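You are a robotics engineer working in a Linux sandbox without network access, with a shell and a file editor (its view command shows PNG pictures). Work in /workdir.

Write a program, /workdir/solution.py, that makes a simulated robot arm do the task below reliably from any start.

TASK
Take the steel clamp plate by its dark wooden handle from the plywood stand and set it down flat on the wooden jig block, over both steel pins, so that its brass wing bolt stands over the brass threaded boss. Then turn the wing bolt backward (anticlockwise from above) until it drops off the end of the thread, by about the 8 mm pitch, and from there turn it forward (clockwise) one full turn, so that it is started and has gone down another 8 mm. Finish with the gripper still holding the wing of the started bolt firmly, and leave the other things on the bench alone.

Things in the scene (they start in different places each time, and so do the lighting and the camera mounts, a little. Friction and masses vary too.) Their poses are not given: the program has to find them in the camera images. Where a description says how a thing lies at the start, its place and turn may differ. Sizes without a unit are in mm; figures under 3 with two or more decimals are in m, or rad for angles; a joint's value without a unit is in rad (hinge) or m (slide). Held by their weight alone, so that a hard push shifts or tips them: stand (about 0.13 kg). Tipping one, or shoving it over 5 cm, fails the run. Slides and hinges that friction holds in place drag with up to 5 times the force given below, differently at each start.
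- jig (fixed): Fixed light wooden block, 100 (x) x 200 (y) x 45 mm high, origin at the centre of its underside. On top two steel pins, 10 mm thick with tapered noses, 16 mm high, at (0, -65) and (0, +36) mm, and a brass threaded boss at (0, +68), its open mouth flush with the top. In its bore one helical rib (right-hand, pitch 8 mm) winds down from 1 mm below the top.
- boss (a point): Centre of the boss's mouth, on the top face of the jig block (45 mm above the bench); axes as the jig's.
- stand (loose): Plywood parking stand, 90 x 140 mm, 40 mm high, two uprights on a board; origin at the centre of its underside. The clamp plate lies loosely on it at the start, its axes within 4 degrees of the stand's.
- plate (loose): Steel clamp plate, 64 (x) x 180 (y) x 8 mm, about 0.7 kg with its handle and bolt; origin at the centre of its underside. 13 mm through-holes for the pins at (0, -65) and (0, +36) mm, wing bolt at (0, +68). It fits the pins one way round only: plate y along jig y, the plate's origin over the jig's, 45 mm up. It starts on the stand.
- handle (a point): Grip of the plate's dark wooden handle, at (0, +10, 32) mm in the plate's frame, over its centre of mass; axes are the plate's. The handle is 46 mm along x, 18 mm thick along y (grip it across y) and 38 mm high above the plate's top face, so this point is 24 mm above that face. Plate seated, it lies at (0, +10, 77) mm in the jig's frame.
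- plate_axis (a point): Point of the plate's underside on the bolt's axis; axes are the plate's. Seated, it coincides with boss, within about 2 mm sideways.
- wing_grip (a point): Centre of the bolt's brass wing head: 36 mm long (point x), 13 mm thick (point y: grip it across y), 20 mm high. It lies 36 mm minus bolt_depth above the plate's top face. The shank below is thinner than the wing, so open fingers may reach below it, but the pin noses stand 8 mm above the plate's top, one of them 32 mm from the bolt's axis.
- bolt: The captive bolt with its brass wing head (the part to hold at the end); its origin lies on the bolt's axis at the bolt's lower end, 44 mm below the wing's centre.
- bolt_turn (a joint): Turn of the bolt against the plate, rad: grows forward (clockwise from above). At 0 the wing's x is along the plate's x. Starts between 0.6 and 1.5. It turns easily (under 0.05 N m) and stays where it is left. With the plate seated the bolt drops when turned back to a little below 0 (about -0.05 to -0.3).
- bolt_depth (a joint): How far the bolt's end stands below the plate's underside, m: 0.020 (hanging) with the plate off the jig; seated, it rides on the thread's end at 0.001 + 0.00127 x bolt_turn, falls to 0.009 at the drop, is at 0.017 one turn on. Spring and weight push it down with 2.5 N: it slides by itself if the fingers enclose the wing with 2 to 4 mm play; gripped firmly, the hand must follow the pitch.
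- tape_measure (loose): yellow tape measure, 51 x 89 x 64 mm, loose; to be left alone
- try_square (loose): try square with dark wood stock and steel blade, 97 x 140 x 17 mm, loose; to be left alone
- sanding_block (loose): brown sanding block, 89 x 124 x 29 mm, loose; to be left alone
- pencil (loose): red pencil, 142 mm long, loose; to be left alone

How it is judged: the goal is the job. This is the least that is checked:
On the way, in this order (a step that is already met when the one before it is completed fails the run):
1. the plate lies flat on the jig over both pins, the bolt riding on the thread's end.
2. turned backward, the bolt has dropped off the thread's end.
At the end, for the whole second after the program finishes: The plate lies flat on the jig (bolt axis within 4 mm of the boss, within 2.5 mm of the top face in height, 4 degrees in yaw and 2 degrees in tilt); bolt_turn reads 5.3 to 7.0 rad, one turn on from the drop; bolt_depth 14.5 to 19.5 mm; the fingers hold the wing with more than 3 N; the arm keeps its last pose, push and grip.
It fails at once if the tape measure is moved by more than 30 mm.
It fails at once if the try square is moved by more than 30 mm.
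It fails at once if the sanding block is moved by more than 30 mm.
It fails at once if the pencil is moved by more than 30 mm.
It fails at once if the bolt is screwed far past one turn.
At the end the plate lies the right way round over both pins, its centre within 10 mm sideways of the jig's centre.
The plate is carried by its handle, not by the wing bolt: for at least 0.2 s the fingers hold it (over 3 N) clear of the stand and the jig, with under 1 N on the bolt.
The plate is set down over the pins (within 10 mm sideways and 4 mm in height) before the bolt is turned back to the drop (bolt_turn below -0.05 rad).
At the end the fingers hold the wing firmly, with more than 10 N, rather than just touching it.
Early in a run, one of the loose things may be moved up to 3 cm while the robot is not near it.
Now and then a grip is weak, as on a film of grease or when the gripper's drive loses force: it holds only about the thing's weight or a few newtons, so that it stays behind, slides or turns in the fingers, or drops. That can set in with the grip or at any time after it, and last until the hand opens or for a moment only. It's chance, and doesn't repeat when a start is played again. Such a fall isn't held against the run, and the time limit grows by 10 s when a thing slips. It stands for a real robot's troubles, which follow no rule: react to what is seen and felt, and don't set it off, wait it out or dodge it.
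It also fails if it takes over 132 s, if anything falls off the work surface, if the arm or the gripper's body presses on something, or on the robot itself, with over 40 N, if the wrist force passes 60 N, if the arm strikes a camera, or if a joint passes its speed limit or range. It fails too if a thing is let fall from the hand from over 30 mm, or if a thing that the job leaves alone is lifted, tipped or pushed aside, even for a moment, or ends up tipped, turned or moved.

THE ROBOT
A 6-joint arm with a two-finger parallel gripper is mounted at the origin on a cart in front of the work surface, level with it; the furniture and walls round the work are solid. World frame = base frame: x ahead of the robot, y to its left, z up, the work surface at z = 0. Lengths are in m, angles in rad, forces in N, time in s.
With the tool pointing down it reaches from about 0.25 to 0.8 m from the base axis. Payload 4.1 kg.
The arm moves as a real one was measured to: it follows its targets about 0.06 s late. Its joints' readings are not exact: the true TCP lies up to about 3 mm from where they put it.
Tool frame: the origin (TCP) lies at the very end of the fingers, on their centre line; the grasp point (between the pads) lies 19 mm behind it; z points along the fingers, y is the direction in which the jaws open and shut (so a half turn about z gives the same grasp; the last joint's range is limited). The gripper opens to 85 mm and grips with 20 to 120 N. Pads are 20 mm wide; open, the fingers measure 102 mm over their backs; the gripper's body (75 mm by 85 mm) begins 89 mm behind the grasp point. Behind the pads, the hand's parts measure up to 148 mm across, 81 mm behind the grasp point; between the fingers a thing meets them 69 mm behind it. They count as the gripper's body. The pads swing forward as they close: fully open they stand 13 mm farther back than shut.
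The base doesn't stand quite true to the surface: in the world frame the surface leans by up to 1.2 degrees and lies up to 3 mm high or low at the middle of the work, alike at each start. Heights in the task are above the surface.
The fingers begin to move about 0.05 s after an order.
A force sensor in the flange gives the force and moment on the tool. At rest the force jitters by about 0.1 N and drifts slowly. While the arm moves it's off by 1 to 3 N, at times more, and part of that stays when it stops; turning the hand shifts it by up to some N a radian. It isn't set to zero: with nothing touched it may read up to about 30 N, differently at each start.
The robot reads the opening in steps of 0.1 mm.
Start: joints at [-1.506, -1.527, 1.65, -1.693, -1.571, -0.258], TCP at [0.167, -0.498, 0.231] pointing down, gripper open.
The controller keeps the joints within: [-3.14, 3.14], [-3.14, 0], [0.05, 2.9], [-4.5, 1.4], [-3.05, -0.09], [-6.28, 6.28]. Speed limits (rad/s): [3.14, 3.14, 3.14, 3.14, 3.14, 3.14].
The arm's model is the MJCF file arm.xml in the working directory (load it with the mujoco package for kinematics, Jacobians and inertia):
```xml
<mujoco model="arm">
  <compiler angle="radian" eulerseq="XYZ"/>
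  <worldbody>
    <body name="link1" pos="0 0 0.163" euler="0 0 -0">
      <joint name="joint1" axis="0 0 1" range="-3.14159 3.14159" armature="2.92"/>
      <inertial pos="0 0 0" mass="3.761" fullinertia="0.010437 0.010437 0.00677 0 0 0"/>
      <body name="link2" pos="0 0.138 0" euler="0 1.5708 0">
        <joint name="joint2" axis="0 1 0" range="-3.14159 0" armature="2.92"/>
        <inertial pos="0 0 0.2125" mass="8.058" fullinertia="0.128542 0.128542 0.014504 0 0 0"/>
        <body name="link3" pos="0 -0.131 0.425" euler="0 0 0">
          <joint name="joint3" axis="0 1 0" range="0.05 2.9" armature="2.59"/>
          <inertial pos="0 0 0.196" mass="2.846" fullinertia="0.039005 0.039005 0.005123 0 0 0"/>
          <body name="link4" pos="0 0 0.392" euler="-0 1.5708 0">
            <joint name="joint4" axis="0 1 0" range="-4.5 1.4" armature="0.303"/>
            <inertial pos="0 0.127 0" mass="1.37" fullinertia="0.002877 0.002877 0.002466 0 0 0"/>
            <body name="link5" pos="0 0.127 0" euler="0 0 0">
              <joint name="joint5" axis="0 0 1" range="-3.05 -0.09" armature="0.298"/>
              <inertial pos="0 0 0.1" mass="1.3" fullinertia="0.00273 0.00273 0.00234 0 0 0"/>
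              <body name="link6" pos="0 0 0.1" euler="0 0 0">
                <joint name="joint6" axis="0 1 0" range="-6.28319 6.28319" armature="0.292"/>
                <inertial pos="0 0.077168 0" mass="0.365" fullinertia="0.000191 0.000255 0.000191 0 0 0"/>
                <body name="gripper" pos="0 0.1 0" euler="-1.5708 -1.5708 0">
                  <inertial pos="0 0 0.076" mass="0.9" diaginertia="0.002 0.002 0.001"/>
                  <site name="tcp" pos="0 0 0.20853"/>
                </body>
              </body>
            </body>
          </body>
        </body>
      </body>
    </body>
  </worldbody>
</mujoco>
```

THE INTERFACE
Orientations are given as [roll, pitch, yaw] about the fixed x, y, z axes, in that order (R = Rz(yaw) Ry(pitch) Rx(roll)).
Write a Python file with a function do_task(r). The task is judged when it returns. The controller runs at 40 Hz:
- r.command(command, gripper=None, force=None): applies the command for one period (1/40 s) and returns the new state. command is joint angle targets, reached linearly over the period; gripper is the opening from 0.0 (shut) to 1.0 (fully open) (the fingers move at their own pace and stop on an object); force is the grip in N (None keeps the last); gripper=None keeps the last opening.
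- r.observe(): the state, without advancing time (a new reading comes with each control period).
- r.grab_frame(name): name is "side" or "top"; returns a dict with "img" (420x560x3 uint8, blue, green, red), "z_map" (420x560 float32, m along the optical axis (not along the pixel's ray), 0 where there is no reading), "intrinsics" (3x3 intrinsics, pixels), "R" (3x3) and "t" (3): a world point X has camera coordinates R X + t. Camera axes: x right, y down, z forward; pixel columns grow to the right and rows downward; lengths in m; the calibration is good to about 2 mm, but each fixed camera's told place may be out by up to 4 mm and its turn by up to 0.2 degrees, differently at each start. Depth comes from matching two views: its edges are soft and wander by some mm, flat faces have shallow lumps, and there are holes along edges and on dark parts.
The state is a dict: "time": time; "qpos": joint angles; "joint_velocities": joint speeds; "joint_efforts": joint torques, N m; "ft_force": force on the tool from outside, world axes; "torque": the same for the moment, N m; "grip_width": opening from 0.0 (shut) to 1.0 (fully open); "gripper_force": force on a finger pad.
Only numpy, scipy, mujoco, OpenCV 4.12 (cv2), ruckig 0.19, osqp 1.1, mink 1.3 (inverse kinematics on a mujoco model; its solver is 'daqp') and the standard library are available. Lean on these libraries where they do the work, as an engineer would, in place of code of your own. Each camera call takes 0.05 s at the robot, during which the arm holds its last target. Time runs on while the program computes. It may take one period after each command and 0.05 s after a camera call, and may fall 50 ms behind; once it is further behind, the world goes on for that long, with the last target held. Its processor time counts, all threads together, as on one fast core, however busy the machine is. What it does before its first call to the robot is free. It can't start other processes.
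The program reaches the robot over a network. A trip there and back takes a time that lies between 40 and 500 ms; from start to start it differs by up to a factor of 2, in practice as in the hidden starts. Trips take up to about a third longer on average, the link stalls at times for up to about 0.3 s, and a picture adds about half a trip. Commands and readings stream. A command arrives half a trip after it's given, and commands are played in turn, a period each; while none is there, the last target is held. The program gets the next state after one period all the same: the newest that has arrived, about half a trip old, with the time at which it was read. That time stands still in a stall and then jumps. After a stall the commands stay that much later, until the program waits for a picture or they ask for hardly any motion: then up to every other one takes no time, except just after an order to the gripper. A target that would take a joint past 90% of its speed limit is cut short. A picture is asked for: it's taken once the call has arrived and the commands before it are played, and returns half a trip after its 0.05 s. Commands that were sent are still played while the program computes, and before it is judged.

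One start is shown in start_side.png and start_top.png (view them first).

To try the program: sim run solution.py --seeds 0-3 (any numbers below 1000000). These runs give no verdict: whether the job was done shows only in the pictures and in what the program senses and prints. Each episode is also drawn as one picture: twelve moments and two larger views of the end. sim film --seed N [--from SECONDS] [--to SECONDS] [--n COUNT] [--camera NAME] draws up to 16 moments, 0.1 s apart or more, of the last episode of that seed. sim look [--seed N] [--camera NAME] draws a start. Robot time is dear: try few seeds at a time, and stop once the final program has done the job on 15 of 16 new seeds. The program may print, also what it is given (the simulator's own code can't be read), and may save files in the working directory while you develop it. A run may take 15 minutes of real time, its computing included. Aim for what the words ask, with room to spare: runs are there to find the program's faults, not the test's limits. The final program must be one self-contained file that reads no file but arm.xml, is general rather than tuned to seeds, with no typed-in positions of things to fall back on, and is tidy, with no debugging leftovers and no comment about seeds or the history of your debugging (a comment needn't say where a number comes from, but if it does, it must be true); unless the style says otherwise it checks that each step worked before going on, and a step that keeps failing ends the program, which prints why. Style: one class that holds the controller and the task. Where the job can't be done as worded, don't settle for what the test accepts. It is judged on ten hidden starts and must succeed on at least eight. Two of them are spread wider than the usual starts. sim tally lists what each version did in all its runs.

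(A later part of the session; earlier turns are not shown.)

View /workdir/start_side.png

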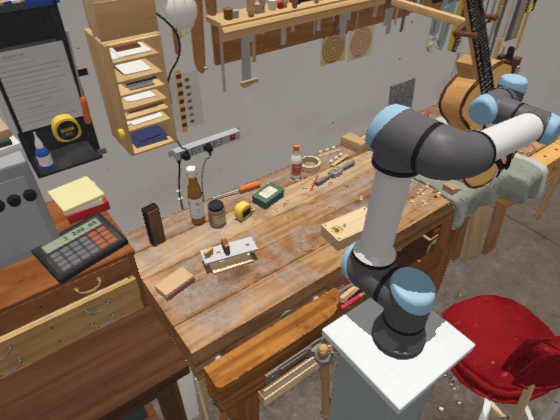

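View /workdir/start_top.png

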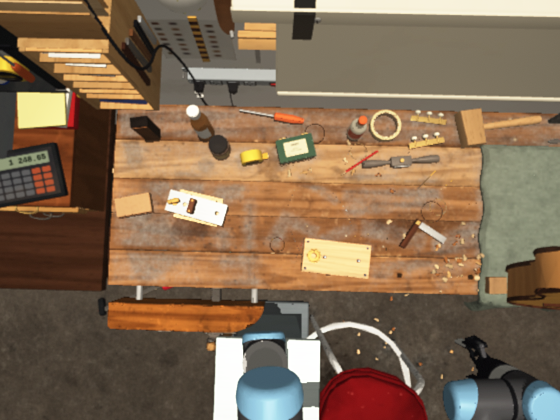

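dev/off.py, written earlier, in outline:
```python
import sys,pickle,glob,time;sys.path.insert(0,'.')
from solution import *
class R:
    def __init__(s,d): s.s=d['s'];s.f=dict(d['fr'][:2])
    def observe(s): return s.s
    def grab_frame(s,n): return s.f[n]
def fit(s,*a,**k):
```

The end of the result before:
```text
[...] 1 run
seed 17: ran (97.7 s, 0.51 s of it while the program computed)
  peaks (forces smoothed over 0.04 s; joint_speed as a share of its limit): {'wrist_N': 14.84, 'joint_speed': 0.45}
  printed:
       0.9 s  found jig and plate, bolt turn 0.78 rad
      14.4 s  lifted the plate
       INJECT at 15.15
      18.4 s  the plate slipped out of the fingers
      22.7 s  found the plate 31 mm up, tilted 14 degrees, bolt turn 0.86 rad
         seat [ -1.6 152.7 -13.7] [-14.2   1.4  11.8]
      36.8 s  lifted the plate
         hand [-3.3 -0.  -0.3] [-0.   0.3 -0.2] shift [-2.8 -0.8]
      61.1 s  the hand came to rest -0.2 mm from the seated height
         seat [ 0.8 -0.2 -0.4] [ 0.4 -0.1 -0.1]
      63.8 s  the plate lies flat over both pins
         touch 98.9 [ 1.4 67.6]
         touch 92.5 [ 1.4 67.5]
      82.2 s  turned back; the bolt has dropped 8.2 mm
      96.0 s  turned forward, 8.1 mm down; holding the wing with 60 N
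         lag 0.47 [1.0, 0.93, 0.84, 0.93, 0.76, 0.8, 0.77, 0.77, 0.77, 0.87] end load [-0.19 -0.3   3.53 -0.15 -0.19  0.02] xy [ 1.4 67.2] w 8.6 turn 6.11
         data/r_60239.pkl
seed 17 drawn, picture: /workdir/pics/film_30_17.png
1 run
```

```bash
cd /workdir; sim film --seed 17 --from 15 --to 38 --n 12 --camera side; python3 dev/plot.py data/r_56919.pkl 29 60; cp pics/p.png pics/p1.png; python3 dev/plot.py data/r_43420.pkl 64 80; cat > dev/fr.py <<'E'
import sys;sys.path.insert(0,'dev')
from off import *
ims=[]
for p in sys.argv[1:]:
    d=pickle.load(open(p,'rb'))
    for i,n,f,s in d['fr']:
        if i and abs(s['qpos'][0]+1.506)<.02:
            ims.append(cv2.resize(f['img'][130:300,130:400] if n=='top' else f['img'][160:330,130:400],None,fx=3,fy=3,interpolation=cv2.INTER_CUBIC))
cv2.imwrite('pics/z.png',np.vstack([np.hstack(ims[j:j+2]) for j in range(0,len(ims),2)]))
E
python3 dev/fr.py data/r_43420.pkl data/r_56919.pkl data/r_60239.pkl; sim tally
```

View /workdir/pics/z.png

View /workdir/pics/p1.png

View /workdir/pics/p.png

```text
picture: /workdir/pics/part_0_17.png
version 1, dev/grab.py: 2 runs, on seeds 0-1; peak wrist force 0 N, highest fall 0 mm, largest shift of a thing to be left alone 0 mm
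version 2, dev/grab.py: 10 runs, on seeds 2-11; peak wrist force 0 N, highest fall 0 mm, largest shift of a thing to be left alone 0 mm
version 3, dev/e1.py: 1 runs, on seeds 3; peak wrist force 17 N, highest fall 0 mm, largest shift of a thing to be left alone 0 mm
version 4, dev/run.py: 2 runs, on seeds 0-1; peak wrist force 22 N, highest fall 0 mm, largest shift of a thing to be left alone 0 mm
version 5, dev/run.py: 6 runs, on seeds 4-9; peak wrist force 20 N, highest fall 0 mm, largest shift of a thing to be left alone 0 mm
version 6, dev/run.py: 6 runs, on seeds 5-6,11-14; peak wrist force 24 N, highest fall 0 mm, largest shift of a thing to be left alone 0 mm
version 7, dev/fa.py: 1 runs, on seeds 15; peak wrist force 23 N, highest fall 17 mm, largest shift of a thing to be left alone 0 mm
version 8, dev/fb.py: 1 runs, on seeds 16; peak wrist force 16 N, highest fall 22 mm, largest shift of a thing to be left alone 0 mm
version 9, dev/fc.py: 1 runs, on seeds 17; peak wrist force 15 N, highest fall 9 mm, largest shift of a thing to be left alone 69 mm
The program as it stands hasn't run.
```

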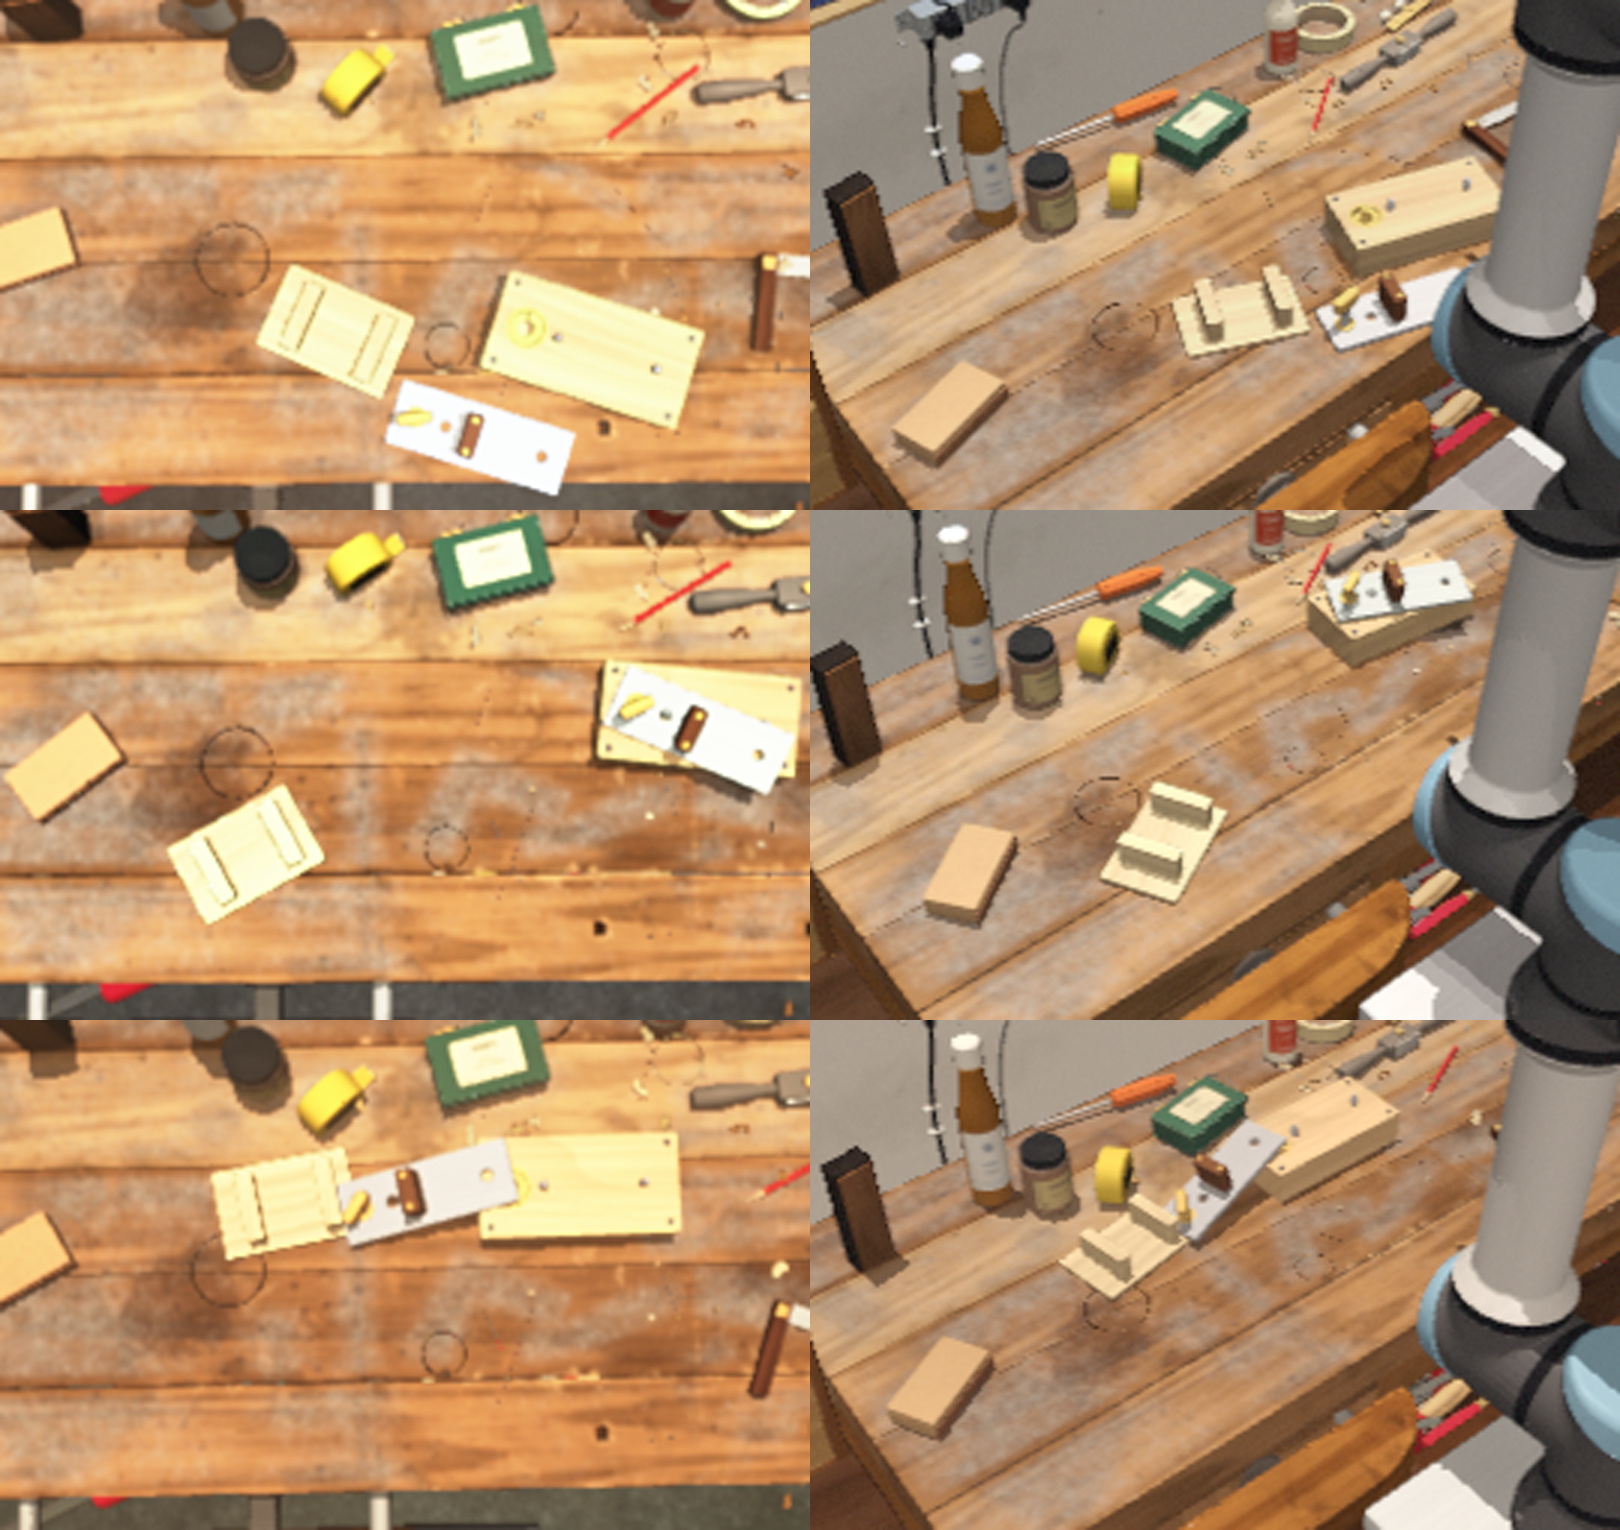

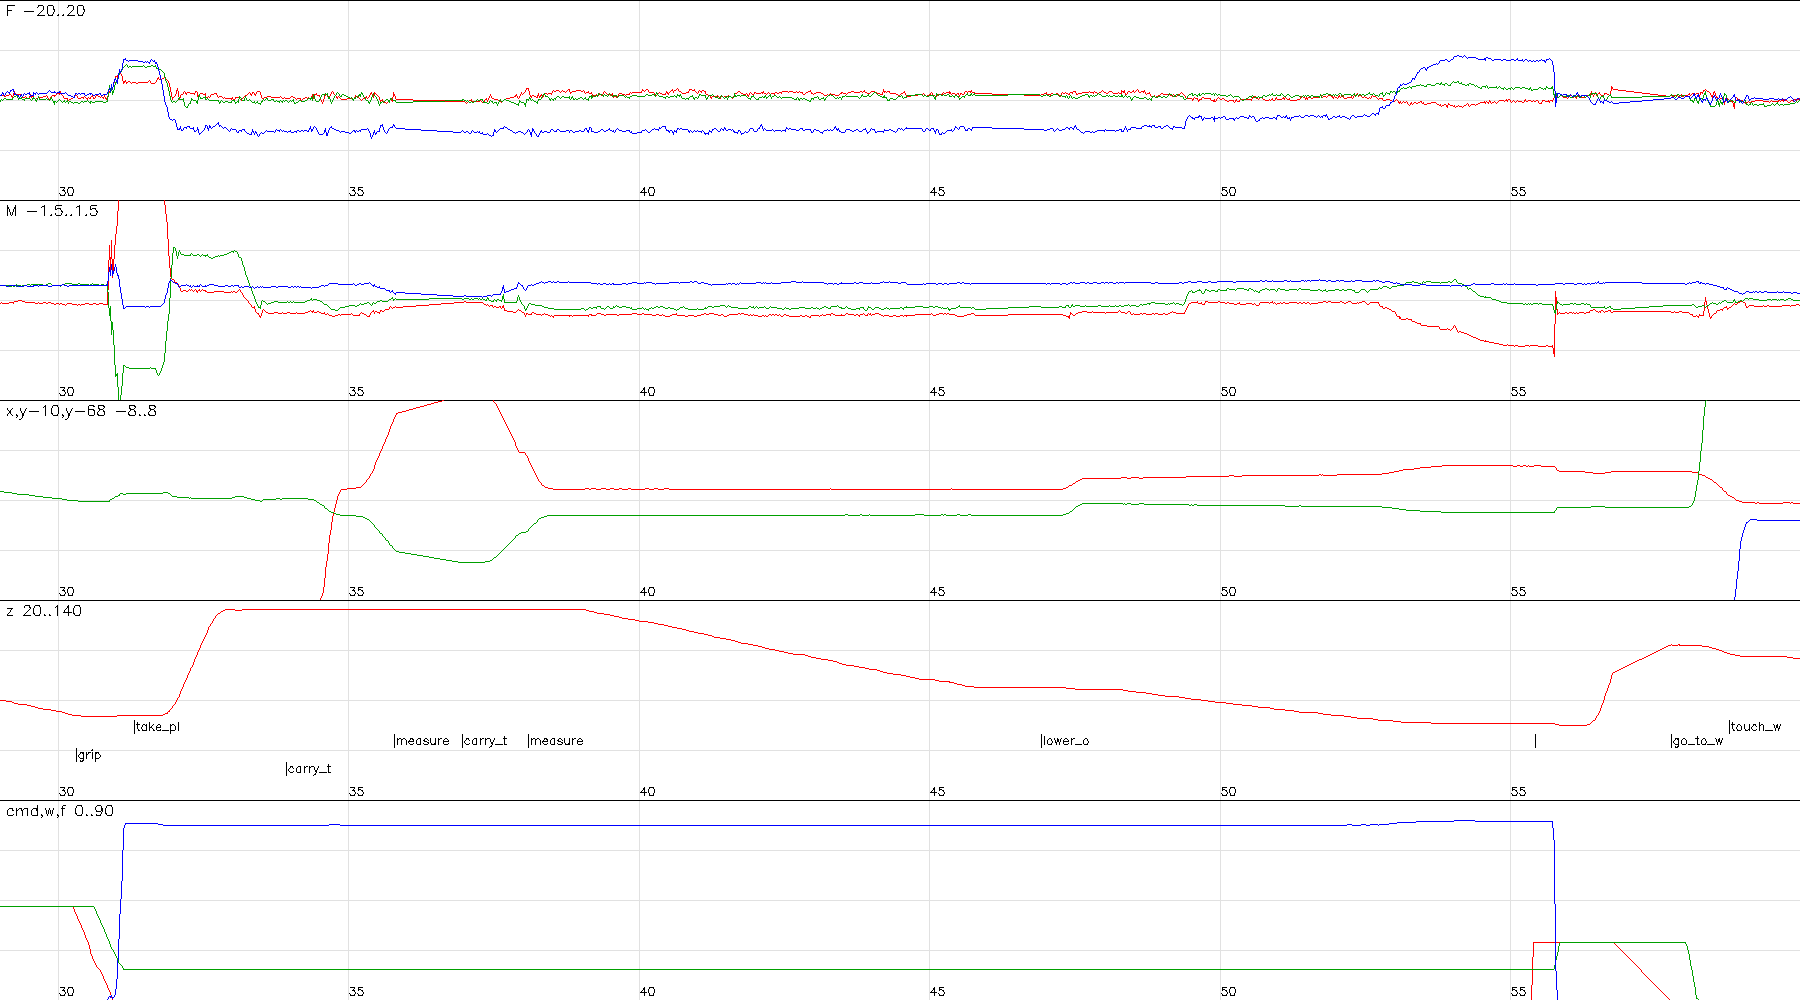

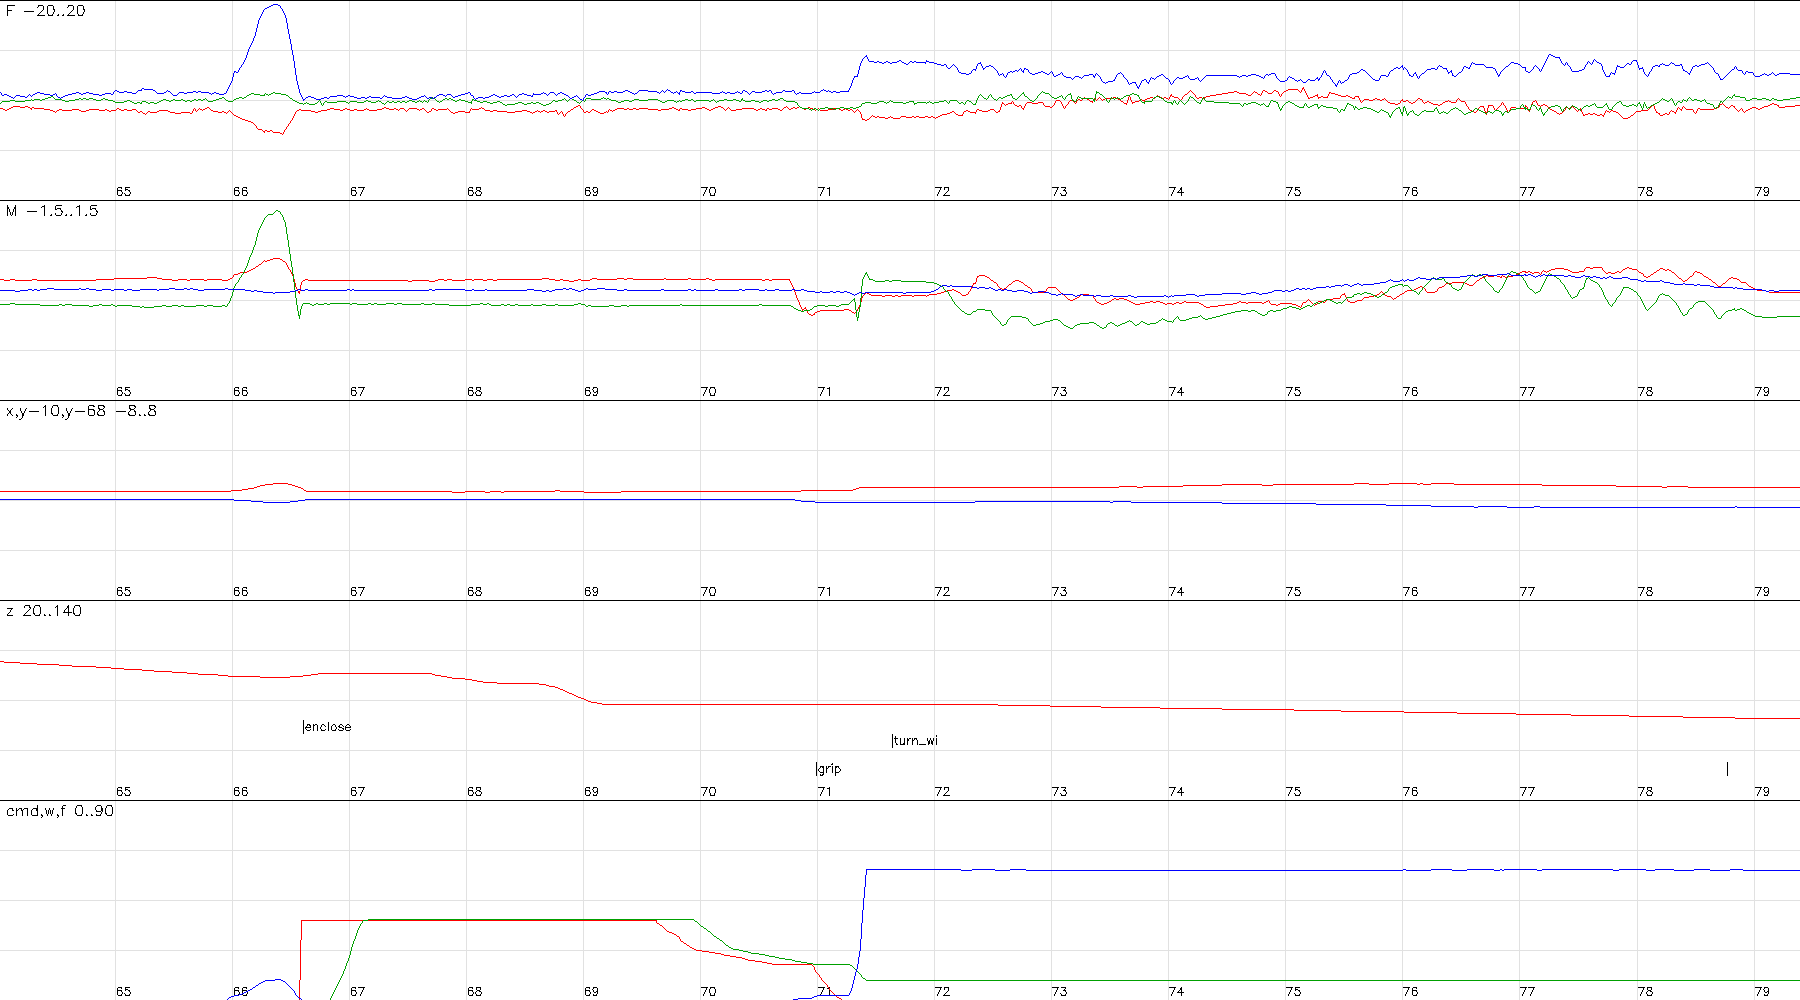

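```bash
cd /workdir; cat > dev/fr2.py <<'E'
import sys;sys.path.insert(0,'dev')
from off import *
d=pickle.load(open(sys.argv[1],'rb'));ims=[]
for i,n,f,s in d['fr']:
    if n=='top':
        im=cv2.resize(f['img'][110:290,130:450],None,fx=2,fy=2,interpolation=cv2.INTER_CUBIC);cv2.putText(im,'%.1f'%s['time'],(5,25),0,.9,(0,255,0),2);ims.append(im)
while len(ims)%3: ims.append(ims[0]*0)
cv2.imwrite('pics/z.png',np.vstack([np.hstack(ims[j:j+3]) for j in range(0,len(ims),3)]))
E
python3 dev/fr2.py data/r_60239.pkl; sim film --seed 17 --from 14.8 --to 17.8 --n 16 --camera side; sim film --seed 15 --from 13.4 --to 15.4 --n 16 --camera side
```

View /workdir/pics/z.png

```text
picture: /workdir/pics/part_1_17.png
picture: /workdir/pics/part_2_15.png
```

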